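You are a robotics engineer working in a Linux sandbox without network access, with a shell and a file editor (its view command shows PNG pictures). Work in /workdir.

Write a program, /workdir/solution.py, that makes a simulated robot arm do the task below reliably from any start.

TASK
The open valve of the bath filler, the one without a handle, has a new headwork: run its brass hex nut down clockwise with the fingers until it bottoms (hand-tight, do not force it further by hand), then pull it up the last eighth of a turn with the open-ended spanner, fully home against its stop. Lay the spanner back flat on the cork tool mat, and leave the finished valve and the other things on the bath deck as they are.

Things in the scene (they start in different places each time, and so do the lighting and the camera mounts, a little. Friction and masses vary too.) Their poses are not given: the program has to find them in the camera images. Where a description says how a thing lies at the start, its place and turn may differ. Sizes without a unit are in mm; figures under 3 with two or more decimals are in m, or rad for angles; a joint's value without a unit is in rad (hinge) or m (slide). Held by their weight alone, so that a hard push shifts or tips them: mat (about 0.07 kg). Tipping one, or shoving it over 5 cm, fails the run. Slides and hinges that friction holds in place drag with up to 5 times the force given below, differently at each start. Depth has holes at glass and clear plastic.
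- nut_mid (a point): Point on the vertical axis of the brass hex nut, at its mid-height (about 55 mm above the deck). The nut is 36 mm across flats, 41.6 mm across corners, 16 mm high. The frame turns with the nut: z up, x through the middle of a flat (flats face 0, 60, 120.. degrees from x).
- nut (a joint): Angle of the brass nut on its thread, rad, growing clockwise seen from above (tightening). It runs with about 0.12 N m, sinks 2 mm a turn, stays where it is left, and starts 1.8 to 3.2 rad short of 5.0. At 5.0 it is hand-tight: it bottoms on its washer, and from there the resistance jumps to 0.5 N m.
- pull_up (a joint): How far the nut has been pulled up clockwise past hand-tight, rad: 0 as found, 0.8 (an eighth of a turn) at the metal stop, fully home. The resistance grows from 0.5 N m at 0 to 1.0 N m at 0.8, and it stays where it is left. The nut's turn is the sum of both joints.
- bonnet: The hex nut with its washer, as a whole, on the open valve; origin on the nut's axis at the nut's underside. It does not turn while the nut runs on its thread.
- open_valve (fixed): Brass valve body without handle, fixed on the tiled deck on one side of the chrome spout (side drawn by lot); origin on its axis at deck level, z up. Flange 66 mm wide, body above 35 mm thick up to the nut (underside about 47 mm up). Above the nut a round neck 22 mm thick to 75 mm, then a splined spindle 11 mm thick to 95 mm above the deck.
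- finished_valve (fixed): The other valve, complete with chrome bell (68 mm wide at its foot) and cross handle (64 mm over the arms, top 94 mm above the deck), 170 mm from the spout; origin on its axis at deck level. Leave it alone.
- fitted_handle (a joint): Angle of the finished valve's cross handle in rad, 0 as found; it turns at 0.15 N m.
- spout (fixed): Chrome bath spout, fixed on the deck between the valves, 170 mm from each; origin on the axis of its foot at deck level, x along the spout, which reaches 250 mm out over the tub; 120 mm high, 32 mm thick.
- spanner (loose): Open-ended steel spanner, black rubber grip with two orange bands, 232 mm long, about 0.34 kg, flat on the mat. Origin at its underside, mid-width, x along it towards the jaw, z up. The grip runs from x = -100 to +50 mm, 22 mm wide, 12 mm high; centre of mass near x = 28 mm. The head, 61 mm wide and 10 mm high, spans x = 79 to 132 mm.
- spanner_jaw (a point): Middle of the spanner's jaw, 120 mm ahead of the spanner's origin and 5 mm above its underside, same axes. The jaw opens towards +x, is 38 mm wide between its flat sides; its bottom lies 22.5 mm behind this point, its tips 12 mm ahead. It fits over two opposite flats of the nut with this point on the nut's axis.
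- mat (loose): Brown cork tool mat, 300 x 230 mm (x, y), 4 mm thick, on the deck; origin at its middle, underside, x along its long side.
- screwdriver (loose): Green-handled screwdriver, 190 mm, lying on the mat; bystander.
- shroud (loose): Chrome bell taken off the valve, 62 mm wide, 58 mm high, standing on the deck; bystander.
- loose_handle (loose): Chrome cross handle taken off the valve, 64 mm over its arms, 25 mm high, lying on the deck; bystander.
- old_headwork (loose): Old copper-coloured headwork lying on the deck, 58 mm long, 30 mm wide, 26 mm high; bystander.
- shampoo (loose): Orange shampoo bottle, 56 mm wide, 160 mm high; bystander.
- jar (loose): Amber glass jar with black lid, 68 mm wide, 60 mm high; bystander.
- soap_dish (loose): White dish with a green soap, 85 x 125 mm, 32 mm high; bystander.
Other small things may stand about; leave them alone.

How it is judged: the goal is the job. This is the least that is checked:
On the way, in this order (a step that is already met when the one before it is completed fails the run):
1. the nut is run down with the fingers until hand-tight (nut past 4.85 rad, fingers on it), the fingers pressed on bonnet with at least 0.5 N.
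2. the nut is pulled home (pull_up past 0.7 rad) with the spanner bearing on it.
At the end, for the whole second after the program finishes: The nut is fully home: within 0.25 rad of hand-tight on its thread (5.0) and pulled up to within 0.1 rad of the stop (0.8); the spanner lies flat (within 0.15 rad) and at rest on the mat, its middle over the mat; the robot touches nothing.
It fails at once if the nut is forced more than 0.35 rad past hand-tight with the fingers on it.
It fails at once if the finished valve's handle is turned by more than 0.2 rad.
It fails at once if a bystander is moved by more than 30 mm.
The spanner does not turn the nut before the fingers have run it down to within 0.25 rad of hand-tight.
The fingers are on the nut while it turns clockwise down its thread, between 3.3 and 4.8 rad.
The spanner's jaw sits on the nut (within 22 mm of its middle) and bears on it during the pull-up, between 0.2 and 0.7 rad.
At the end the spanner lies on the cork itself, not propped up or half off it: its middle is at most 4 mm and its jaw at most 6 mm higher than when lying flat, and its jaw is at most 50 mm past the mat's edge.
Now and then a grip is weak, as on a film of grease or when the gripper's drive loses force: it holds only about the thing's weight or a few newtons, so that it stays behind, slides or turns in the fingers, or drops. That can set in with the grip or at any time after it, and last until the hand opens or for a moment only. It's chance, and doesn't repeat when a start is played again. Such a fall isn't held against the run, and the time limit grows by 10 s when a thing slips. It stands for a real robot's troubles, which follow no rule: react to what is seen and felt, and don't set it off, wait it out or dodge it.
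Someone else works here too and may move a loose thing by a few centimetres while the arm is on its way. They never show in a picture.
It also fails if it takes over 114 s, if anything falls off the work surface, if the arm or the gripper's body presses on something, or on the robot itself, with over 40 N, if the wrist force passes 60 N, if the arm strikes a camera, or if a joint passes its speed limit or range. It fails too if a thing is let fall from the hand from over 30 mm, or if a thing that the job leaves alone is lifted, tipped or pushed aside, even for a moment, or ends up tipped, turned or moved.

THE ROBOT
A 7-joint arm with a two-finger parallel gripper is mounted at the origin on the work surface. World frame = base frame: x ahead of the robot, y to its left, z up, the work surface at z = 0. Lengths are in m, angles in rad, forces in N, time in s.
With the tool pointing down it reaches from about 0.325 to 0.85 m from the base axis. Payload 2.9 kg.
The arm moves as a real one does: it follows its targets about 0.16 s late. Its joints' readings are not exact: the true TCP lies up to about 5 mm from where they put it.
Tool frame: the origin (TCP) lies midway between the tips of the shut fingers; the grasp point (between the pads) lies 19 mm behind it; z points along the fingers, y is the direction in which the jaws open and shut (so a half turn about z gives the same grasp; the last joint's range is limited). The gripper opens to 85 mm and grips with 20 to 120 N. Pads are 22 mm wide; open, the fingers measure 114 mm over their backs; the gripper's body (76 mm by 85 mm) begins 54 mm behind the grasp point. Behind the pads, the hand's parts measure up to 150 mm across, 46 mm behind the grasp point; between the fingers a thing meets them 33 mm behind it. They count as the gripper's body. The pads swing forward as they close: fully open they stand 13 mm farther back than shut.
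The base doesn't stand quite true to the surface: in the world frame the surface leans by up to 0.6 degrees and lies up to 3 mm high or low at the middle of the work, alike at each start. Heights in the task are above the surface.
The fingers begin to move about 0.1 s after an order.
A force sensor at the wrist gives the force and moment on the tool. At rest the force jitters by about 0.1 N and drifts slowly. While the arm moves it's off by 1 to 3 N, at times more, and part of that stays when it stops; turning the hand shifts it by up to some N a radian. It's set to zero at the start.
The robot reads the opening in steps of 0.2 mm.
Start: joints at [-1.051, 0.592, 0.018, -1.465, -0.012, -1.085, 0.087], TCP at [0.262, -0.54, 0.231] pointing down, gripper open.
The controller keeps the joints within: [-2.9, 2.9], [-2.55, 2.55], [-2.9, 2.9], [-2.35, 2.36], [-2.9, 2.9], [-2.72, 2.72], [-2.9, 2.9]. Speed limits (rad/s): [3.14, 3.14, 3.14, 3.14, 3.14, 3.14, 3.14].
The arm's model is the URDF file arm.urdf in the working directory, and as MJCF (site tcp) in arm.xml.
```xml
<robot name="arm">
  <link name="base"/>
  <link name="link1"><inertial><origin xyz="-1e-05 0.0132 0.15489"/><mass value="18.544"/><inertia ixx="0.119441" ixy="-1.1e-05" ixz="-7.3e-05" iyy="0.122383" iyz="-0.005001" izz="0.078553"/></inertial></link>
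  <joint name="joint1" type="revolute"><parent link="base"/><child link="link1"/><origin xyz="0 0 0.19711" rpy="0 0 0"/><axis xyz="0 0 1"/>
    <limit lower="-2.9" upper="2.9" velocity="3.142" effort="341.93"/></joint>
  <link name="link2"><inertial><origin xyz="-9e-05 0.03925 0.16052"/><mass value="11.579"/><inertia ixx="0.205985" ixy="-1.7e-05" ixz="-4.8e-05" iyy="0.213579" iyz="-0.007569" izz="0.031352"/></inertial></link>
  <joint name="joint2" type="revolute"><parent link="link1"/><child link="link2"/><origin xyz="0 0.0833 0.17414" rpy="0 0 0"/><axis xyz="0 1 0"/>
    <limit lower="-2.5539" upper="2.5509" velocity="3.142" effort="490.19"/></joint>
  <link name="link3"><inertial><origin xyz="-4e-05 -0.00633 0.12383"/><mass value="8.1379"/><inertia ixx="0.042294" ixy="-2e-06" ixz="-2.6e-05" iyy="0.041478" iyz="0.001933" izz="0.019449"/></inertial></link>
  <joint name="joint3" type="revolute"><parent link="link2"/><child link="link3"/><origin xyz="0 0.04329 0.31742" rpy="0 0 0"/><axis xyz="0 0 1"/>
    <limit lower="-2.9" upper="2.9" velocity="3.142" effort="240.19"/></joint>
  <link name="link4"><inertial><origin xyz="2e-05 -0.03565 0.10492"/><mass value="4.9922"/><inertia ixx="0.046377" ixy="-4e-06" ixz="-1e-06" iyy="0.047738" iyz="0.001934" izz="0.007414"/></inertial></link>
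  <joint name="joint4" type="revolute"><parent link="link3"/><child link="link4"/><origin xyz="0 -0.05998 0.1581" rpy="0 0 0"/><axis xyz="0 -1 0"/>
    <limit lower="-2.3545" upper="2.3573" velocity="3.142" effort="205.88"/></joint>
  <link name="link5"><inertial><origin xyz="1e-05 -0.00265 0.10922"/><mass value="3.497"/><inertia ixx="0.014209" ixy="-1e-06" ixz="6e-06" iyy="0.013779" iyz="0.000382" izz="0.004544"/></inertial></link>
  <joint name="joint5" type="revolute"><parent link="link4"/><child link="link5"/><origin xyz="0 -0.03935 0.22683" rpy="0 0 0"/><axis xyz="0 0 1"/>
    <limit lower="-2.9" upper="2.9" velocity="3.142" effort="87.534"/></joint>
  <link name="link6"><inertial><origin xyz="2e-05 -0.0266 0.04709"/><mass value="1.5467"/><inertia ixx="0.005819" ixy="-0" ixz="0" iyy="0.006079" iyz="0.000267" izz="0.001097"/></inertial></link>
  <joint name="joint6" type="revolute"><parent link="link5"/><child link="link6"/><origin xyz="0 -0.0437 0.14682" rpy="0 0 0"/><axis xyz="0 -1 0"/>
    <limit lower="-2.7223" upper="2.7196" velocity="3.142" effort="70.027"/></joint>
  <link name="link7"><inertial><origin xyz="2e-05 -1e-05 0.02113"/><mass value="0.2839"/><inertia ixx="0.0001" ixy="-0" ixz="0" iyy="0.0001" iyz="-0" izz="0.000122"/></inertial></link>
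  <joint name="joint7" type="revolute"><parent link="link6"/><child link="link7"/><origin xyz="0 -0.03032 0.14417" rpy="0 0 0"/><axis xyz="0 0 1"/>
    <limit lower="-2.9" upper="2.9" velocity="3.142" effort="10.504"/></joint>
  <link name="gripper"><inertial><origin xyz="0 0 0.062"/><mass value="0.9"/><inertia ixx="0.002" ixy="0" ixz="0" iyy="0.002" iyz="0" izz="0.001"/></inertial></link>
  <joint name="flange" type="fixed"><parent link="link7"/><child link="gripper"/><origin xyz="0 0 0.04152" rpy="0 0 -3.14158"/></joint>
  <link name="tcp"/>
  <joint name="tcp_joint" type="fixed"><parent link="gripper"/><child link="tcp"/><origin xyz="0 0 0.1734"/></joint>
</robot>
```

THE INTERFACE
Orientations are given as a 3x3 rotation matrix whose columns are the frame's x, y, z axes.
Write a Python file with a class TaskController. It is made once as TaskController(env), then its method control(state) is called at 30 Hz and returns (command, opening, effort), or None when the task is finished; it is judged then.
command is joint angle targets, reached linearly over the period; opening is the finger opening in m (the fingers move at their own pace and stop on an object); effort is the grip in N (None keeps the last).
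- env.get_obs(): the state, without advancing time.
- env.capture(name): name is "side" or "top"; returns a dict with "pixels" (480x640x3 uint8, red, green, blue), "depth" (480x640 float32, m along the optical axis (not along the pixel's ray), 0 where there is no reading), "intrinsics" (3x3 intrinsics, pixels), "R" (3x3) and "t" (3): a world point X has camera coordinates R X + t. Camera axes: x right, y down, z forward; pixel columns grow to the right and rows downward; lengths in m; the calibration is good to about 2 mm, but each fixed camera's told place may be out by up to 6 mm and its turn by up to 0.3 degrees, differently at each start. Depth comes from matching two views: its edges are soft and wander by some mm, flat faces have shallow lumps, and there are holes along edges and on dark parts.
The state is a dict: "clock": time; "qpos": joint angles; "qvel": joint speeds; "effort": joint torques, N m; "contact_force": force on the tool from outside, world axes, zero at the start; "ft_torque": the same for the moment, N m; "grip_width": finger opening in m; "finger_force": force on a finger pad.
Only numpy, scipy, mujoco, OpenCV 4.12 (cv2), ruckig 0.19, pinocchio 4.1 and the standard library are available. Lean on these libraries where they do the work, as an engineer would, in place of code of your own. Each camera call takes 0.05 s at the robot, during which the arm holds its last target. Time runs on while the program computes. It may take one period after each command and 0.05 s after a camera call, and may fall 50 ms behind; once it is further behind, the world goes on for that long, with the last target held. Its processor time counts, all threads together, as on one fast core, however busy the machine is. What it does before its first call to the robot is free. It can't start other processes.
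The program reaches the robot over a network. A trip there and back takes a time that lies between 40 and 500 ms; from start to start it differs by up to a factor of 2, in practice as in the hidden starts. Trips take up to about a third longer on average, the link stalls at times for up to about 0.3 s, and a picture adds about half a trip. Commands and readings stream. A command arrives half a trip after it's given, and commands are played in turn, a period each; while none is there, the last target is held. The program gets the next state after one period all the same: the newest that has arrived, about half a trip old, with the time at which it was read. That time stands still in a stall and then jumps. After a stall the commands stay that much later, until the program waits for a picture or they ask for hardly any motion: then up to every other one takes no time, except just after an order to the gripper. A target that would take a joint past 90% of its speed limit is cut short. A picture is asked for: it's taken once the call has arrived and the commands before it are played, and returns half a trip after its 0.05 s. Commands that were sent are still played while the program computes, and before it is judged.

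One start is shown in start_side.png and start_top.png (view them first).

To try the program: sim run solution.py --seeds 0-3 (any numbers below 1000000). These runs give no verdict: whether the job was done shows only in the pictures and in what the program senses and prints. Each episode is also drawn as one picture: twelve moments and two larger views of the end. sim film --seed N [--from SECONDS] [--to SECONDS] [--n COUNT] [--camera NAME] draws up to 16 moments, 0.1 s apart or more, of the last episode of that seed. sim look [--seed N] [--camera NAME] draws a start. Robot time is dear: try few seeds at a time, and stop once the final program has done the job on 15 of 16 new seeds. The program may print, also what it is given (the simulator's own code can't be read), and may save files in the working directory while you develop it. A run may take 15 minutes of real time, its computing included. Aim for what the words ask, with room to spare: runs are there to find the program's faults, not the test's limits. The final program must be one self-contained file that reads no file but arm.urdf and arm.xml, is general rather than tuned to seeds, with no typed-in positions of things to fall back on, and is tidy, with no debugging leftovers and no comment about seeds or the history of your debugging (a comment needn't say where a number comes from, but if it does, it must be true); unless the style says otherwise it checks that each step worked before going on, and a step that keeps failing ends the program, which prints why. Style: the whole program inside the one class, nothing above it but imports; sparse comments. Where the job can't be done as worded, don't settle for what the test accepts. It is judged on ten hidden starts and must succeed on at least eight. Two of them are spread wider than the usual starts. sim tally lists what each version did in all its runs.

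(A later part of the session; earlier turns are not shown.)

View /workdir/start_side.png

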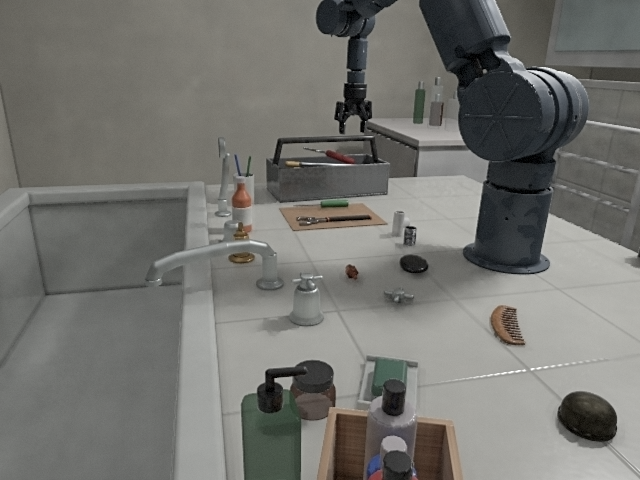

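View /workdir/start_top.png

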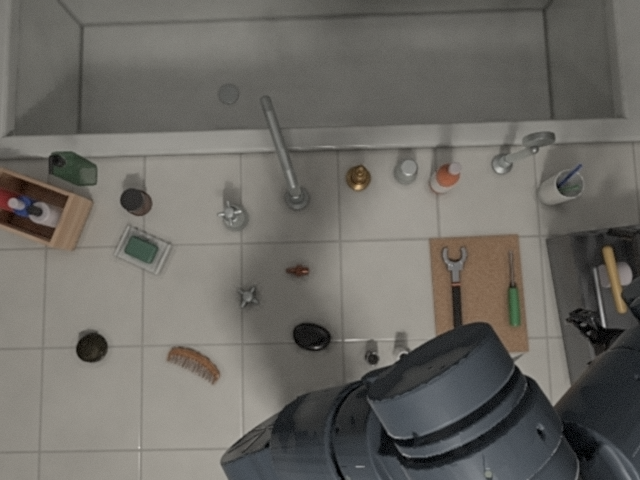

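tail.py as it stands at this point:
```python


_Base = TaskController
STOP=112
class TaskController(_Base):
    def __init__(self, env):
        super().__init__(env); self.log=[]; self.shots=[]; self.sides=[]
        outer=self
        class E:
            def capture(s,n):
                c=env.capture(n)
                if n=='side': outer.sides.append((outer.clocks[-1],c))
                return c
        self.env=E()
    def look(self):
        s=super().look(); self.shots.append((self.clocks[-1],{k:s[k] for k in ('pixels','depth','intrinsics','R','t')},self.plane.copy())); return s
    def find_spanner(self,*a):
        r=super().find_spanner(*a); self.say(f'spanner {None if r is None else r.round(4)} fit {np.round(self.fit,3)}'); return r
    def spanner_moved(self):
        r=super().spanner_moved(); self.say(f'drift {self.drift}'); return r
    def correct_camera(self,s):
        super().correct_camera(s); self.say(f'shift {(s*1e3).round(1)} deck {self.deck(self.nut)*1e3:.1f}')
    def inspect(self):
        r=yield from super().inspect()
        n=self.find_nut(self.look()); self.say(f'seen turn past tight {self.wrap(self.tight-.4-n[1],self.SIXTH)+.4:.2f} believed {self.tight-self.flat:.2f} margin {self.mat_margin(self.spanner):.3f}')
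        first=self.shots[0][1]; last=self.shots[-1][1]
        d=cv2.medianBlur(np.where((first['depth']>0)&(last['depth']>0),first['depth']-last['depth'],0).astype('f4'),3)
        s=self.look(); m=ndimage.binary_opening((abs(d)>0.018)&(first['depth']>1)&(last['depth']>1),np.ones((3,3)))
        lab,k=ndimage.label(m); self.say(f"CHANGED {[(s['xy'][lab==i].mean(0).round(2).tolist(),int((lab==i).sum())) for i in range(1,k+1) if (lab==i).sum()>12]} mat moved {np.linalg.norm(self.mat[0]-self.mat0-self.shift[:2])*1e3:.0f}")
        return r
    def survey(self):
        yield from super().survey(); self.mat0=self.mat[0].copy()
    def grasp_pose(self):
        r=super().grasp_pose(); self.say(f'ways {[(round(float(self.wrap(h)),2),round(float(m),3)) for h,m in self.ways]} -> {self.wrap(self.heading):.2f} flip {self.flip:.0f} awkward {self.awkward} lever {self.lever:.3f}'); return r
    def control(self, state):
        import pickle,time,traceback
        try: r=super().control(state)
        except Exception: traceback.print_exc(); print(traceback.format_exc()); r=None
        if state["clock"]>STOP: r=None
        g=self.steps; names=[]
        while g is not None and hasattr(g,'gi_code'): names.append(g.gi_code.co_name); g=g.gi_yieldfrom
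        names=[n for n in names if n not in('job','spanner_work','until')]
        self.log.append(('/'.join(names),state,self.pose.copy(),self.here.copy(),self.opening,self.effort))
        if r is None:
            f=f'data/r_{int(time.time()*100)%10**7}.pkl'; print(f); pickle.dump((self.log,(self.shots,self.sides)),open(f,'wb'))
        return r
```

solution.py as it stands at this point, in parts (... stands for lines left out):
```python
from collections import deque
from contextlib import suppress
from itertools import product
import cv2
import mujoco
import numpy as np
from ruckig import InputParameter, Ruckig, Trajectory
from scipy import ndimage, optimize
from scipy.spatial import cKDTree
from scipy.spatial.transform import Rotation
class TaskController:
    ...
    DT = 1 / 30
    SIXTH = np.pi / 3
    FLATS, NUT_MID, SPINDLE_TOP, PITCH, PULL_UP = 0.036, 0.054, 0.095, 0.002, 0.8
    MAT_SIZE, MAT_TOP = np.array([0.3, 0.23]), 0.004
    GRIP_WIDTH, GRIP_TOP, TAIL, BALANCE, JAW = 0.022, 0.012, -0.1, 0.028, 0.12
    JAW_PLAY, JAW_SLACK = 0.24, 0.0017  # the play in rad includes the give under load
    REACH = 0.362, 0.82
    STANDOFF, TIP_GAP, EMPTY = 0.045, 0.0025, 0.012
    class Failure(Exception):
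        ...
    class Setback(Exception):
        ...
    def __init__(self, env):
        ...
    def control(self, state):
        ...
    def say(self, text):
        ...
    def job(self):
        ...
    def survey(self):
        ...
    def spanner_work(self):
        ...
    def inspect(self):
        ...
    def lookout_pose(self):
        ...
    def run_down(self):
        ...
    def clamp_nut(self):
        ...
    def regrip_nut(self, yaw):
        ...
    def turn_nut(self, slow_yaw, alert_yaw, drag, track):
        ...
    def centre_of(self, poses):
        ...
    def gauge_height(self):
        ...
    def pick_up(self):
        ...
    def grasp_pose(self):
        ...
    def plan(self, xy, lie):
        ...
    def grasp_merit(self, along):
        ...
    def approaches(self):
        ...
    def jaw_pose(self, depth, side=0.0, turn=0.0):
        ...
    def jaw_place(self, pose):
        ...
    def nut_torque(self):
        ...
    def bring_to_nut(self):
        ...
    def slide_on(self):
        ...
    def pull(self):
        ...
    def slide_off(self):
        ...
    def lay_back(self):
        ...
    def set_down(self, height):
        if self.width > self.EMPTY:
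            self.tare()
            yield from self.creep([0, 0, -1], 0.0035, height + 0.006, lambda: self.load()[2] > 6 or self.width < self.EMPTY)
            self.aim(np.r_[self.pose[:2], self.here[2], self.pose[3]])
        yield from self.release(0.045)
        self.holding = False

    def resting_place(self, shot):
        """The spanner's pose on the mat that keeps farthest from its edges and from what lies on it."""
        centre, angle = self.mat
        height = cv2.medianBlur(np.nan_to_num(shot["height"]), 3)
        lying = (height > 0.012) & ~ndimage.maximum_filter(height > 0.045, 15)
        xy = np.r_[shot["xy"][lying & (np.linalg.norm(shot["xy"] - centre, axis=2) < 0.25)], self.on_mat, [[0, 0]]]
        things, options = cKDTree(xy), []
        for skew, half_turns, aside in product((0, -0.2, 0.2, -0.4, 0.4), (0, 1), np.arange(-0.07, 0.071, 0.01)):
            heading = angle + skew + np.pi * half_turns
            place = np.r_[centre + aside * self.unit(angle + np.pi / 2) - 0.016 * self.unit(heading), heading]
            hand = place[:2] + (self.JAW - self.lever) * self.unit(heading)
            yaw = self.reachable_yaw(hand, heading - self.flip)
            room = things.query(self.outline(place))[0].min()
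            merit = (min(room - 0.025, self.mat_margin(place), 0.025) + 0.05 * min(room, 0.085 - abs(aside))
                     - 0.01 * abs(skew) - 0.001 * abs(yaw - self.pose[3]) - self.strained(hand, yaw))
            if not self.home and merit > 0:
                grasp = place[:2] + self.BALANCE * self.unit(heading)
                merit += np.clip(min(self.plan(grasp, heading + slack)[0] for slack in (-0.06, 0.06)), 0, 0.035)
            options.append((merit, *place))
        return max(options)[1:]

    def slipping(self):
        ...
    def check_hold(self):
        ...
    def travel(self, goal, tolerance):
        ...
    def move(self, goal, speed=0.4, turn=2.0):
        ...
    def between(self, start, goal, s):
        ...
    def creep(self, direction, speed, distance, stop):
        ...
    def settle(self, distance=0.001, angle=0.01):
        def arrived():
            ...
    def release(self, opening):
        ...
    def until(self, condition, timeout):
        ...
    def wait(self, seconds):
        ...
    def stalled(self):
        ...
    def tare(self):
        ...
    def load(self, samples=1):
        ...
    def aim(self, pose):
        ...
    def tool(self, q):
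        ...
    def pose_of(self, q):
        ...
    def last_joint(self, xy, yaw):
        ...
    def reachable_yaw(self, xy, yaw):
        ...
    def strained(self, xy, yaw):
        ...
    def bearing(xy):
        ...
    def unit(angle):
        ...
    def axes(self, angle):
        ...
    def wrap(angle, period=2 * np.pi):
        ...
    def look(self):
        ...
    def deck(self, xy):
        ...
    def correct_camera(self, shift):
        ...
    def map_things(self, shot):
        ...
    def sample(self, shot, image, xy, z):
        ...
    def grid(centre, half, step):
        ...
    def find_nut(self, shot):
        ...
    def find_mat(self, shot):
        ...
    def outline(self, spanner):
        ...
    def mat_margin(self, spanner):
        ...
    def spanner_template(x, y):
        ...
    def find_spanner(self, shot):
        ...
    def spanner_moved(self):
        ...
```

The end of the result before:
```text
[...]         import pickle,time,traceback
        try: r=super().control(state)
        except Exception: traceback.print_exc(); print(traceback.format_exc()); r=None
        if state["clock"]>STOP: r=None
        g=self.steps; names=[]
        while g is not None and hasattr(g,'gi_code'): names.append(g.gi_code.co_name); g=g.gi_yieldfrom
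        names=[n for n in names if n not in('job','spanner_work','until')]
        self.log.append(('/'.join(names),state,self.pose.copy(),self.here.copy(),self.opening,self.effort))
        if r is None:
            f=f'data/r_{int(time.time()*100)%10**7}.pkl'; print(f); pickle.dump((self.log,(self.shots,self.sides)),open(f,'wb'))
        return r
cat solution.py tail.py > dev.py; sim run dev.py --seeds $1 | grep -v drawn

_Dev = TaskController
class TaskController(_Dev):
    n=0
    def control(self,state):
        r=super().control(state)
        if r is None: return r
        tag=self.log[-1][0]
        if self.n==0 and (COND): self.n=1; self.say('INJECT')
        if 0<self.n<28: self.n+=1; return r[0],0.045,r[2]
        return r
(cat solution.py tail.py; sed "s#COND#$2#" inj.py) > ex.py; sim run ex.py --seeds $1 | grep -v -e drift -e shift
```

```bash
cd /workdir && python3 - <<'E'
s=open('solution.py').read()
s=s.replace("""            yield from self.creep([0, 0, -1], 0.0035, height + 0.006, lambda: self.load()[2] > 6 or self.width < self.EMPTY)
""","""            down = lambda: self.load()[2] > 6 or self.width < self.EMPTY
            yield from self.creep([0, 0, -1], 0.0035, height + 0.006, down)
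""")
s=s.replace("""        xy = np.r_[shot["xy"][lying & (np.linalg.norm(shot["xy"] - centre, axis=2) < 0.25)], self.on_mat, [[0, 0]]]
        things, options = cKDTree(xy), []
""","""        xy = np.r_[shot["xy"][lying & (np.linalg.norm(shot["xy"] - centre, axis=2) < 0.25)], self.on_mat]
        things, options = cKDTree(xy), []
""")
open('solution.py','w').write(s)
t=open('tail.py').read()
t=t.replace(" fit {np.round(self.fit,3)}","").replace("self.say(f'drift {self.drift}')","self.say(f'moved {r}')")
open('tail.py','w').write(t)
from scipy.spatial import cKDTree
import numpy as np
print(cKDTree(np.zeros((0,2))).query([[0,0.]]))
E
awk 'length>120' solution.py
cat > off.py <<'E'

_Dev = TaskController
class TaskController(_Dev):
    def bring_to_nut(self):
        self.side, self.entry_flat = OFF, self.flat
        yield from self.travel(self.jaw_pose(-self.STANDOFF, self.side), 0.002)
        self.check_hold()
E
(cat solution.py tail.py; sed "s#OFF#0.003#" off.py) > ex.py; sim run ex.py --seeds 30
(cat solution.py tail.py; sed "s#OFF#-0.003#" off.py) > ex.py; sim run ex.py --seeds 31
```

```text
(array([inf]), array([0]))
seed 30: stopped at 0.00 s: the program stopped with an error, or used up its computing time (0.0 s)
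  peaks (forces smoothed over 0.04 s; joint_speed as a share of its limit): {'wrist_N': 0.0, 'joint_speed': 0.0}
  printed:
    Traceback (most recent call last):
      File "/workdir/ex.py", line 844
        yield from self.travel(self.jaw_pose(-self.STAND0.003, self.side), 0.002)
                                             ^^^^^^^^^^^^^^^^
    SyntaxError: invalid syntax. Perhaps you forgot a comma?
1 run
seed 31: ran (33.47 s, 0.25 s of it while the program computed)
  peaks (forces smoothed over 0.04 s; joint_speed as a share of its limit): {'wrist_N': 32.15, 'joint_speed': 0.53}
  printed:
    [  1.2 s] spanner [ 0.4677 -0.3765 -0.0479]
    [ 26.5 s] hand-tight after 2.95 rad
    [ 26.9 s] shift [-7.1 -0.4  0. ] deck 4.3
    [ 32.0 s] shift [ 0.   0.  -5.1] deck -0.8
    [ 32.0 s] giving up: no room to swing the spanner
    data/r_2435600.pkl
seed 31 drawn, picture: /workdir/pics/film_47_31.png
1 run
```

```bash
cd /workdir && sim look --seed 31 --camera top; cat c.py d.py mc.py | head -80; ls pics | tail -5
```

View /workdir/pics/film_47_31.png

```text
picture: /workdir/pics/look_8.png
import pickle,glob,numpy as np,cv2,time,sys
from solution import *
class Env:
    def capture(s,n): return dict(s.c)
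ims=[]
for f in sys.argv[1:]:
    log,(shots,sides)=pickle.load(open(f,'rb'))
    e=Env();e.c=shots[0][1];T=TaskController(e);T.here=log[40][3];list(T.survey())
    T.flat=[r[3][3] for r in log if r[0]=='run_down/release'][-1]-np.pi/2;T.tight=T.flat+.07
    print(f,T.nut.round(3),[(round(float(T.wrap(h)),2),round(float(m),3)) for h,m in T.approaches()]);T.grasp_pose();print("  ->",round(T.wrap(T.heading),2),T.flip,T.awkward)
    im=np.zeros((400,400,3),'u1');xy,h=T.things;px=lambda p:(200-(p-T.nut)[...,::-1]/.0018).astype(int)
    for p,z in sorted(zip(px(xy).tolist(),h),key=lambda a:a[1]): cv2.circle(im,p,1,(90,0,0) if z<0 else (70,70,70) if z<.036 else (0,200,255) if z<.085 else (0,0,255),-1)
    for t in np.linspace(0,1.1,4): cv2.line(im,(200,200),px(T.nut-.22*T.unit(T.heading-t)).tolist(),(0,255,0))
    ims.append(im)
ims+=[ims[0]*0]*(-len(ims)%4)
cv2.imwrite('m.png',np.vstack([np.hstack(ims[i:i+4]) for i in range(0,len(ims),4)]))
import pickle,glob,numpy as np,cv2,time,sys
from solution import *
class Env:
    def capture(s,n): return dict(s.c)
ims=[]
for f in sys.argv[1:]:
    log,(shots,sides)=pickle.load(open(f,'rb'))
    e=Env();e.c=shots[0][1];T=TaskController(e);T.here=log[40][3];list(T.survey())
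    T.flat=[r[3][3] for r in log if r[0]=='run_down/release'][-1]-np.pi/2;T.tight=T.flat+.07
    T.grasp_pose()
    t,s,pl=[x for x in shots if x[0]<[r[1]['clock'] for r in log if r[0].startswith('lay_back/set')][-1]][-1]
    sh=(s['R'].T@(shots[0][1]['t']-s['t'])); T.correct_camera(sh); T.shift*=0; T.nut=T.nut+sh[:2]
    i=min(range(len(log)),key=lambda i:abs(log[i][1]['clock']-t)); T.here=T.pose=log[i][3]; e.c=s; shot=T.look(); m=T.find_mat(shot); T.home=True
    p=np.array(T.resting_place(shot)); print(f,m is not None,p.round(2),T.mat_margin(p).round(3),[(round(float(T.wrap(h)),2),round(float(m),3)) for h,m in T.ways])
    im=np.zeros((300,300,3),'u1');px=lambda p:(150-(p-T.mat[0])[...,::-1]/.0018).astype(int)
    h=ndimage.median_filter(np.nan_to_num(shot['height']),3);k=(h>.012)&(h<.2)
    for q in px(shot['xy'][k]).tolist(): cv2.circle(im,q,0,(0,200,255))
    for q in px(T.on_mat).tolist(): cv2.circle(im,q,1,(255,0,0))
    for q in px(T.outline(p)).tolist(): cv2.circle(im,q,2,(0,255,0))
    xy,h=T.things
    for q in px(xy[h>.036]).tolist(): cv2.circle(im,q,1,(0,0,255))
    cv2.polylines(im,[px(T.mat[0]+np.array([[1,1],[1,-1],[-1,-1],[-1,1]])*T.MAT_SIZE/2@T.axes(T.mat[1]))],True,(200,200,200))
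    ims.append(im)
ims+=[ims[0]*0]*(-len(ims)%4)
cv2.imwrite('m.png',np.vstack([np.hstack(ims[i:i+4]) for i in range(0,len(ims),4)]))
import pickle,glob,numpy as np,sys
from solution import *
class Env:
    def capture(s,n): return dict(s.c)
seen=set();tot=[]
for f in sorted(glob.glob('data/r_2[2-9]*')+glob.glob('data/r_2156*')):
    log,(shots,sides)=pickle.load(open(f,'rb'))
    e=Env();e.c=shots[0][1];T=TaskController(e);T.here=log[40][3];list(T.survey())
    k=tuple((T.nut*50).round())
    if k in seen: continue
    seen.add(k);o=[]
    for fl in np.arange(0,1.04,.13):
        T.flat=fl;T.tight=fl+.07
        try: T.grasp_pose(); o.append(f"{max(m for _,m in T.ways)*1e3:3.0f}{'*' if T.awkward else ' '}")
        except T.Failure: o.append(' -- ')
    print(f,T.nut.round(2),*o)
look_6.png
look_7.png
look_8.png
part_0_2.png
part_1_3.png
```

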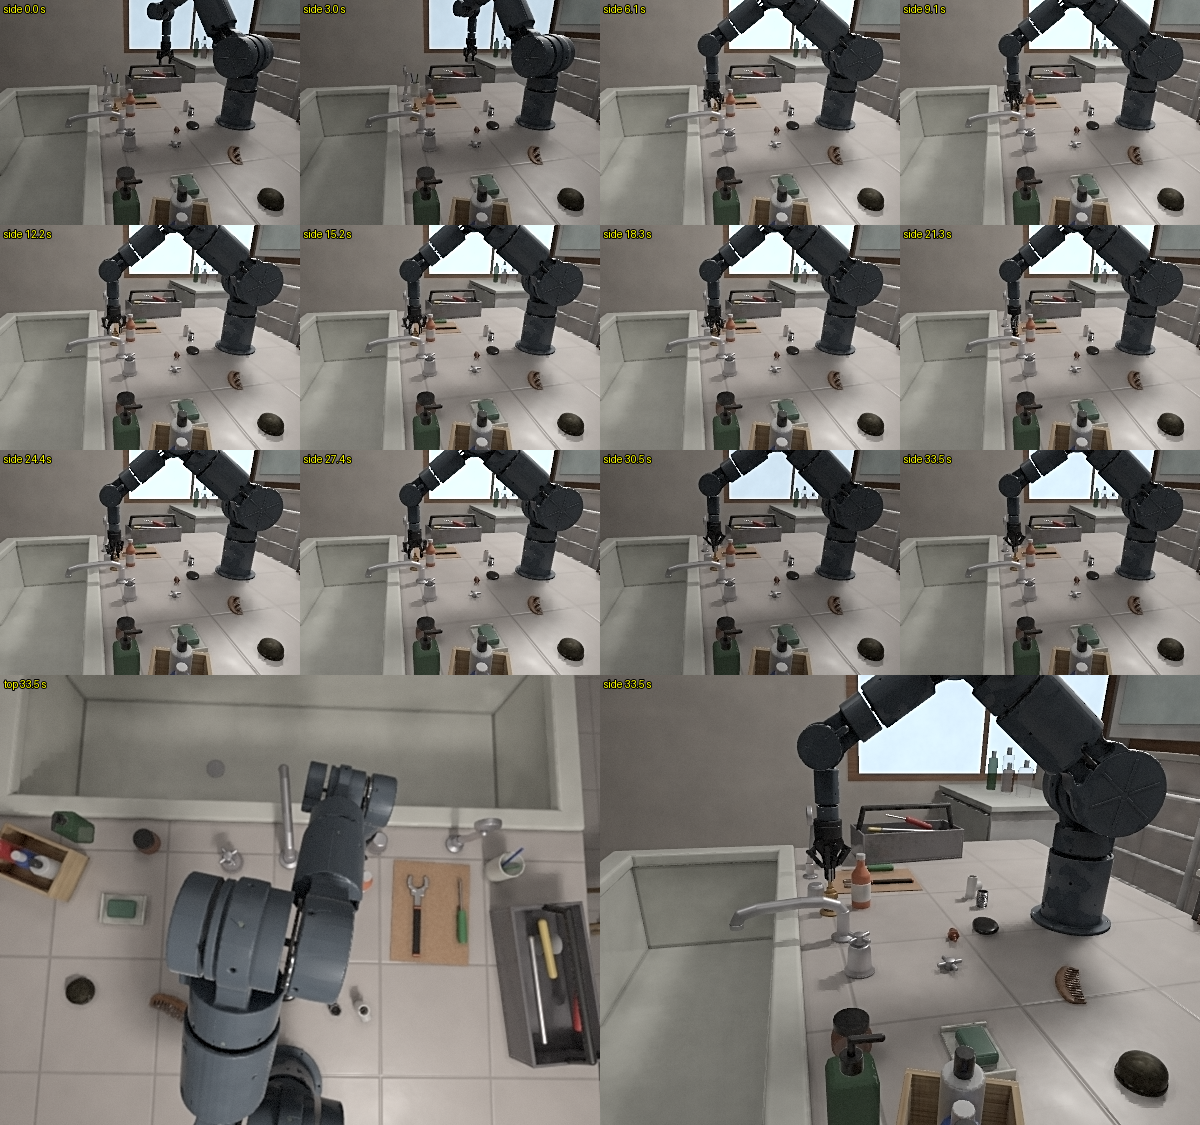

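View /workdir/pics/look_8.png

```bash
cd /workdir && cat > e.py <<'E'
import pickle,glob,numpy as np,cv2,time,sys
from solution import *
class Env:
    def capture(s,n): return dict(s.c)
ims=[]
for f in sys.argv[1:]:
    log,(shots,sides)=pickle.load(open(f,'rb'))
    e=Env();e.c=shots[0][1];T=TaskController(e);T.here=log[40][3];list(T.survey())
    T.flat=[r[3][3] for r in log if r[0]=='run_down/release'][-1]-np.pi/2;T.tight=T.flat+.07
    print(f,T.nut, [round(float(T.wrap(T.flat+np.pi/2+k*np.pi/3+np.pi)),2) for k in range(6)])
    im=np.zeros((800,800,3),'u1');xy,h=T.things;px=lambda p:(400-(p-T.nut)[...,::-1]/.0009).astype(int)
    for p,z in sorted(zip(px(xy).tolist(),h),key=lambda a:a[1]): cv2.circle(im,p,3,(90,0,0) if z<0 else (70,70,70) if z<.039 else (0,200,255) if z<.085 else (0,0,255),-1)
    for k in range(6): cv2.line(im,(400,400),px(T.nut-.22*T.unit(T.flat+np.pi/2+k*np.pi/3)).tolist(),(0,255,0))
    cv2.imwrite('m.png',im)
E
python3 e.py data/r_2435600.pkl; python3 mc.py
```

View /workdir/m.png

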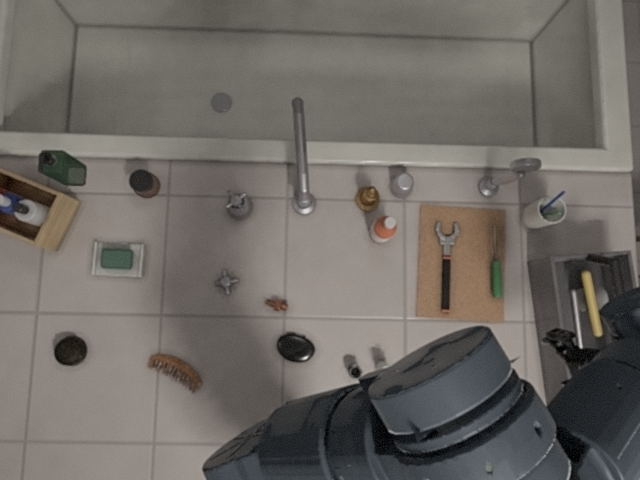

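```text
data/r_2435600.pkl [ 0.66264844 -0.17142066] [1.88, 2.93, -2.31, -1.26, -0.21, 0.83]
data/r_2156683.pkl [ 0.43 -0.01]  53   53   53*  53*  53   53   53   53 
data/r_2206032.pkl [0.65 0.17]  51   47   50   48   50   52   52   52 
data/r_2206515.pkl [0.58 0.29]  47   48   47   47   47   47   47   47 
data/r_2207430.pkl [ 0.66 -0.14]  53   53   44   33   25   34   44   53 
data/r_2210034.pkl [0.52 0.01]  53*  53   53   49   51*  53*  53*  53*
data/r_2227642.pkl [ 0.59 -0.04]  53*  51   47   47*  47*  50*  53*  53 
data/r_2228597.pkl [ 0.68 -0.03]  53   53   53   53   53   53   53   53 
data/r_2230222.pkl [0.62 0.23]  48   49   48   49   48   49   48   48 
data/r_2232739.pkl [0.56 0.27]  49   47   47   47   48   51   53   52 
data/r_2237471.pkl [0.46 0.31]  53   53   51   48   50   52   53   53 
data/r_2238348.pkl [ 0.56 -0.01]  53   53   53   53   53   53   53   53 
data/r_2343514.pkl [0.55 0.3 ]  47   47   47   47   48   50   53   50 
data/r_2343858.pkl [0.48 0.25]  47   47   49   52   51   49   47   47 
data/r_2344823.pkl [0.56 0.21]  47   47   47   47   48   47   47   47 
data/r_2346123.pkl [ 0.66 -0.11]  53   53   53   52   40   30   38   48 
data/r_2352646.pkl [ 0.65 -0.03]  52   53   53   53   53   47   47   47 
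data/r_2354684.pkl [ 0.44 -0.09]  53   53   53   53   53   28   18   51*
data/r_2357125.pkl [0.42 0.19]  53   53   53   47*  49*  52*  52   53 
data/r_2357739.pkl [ 0.67 -0.05]  48   49   47   47   49   48   48*  48 
data/r_2435600.pkl [ 0.66 -0.17]  --   --   --   --   --   --   --   --
```

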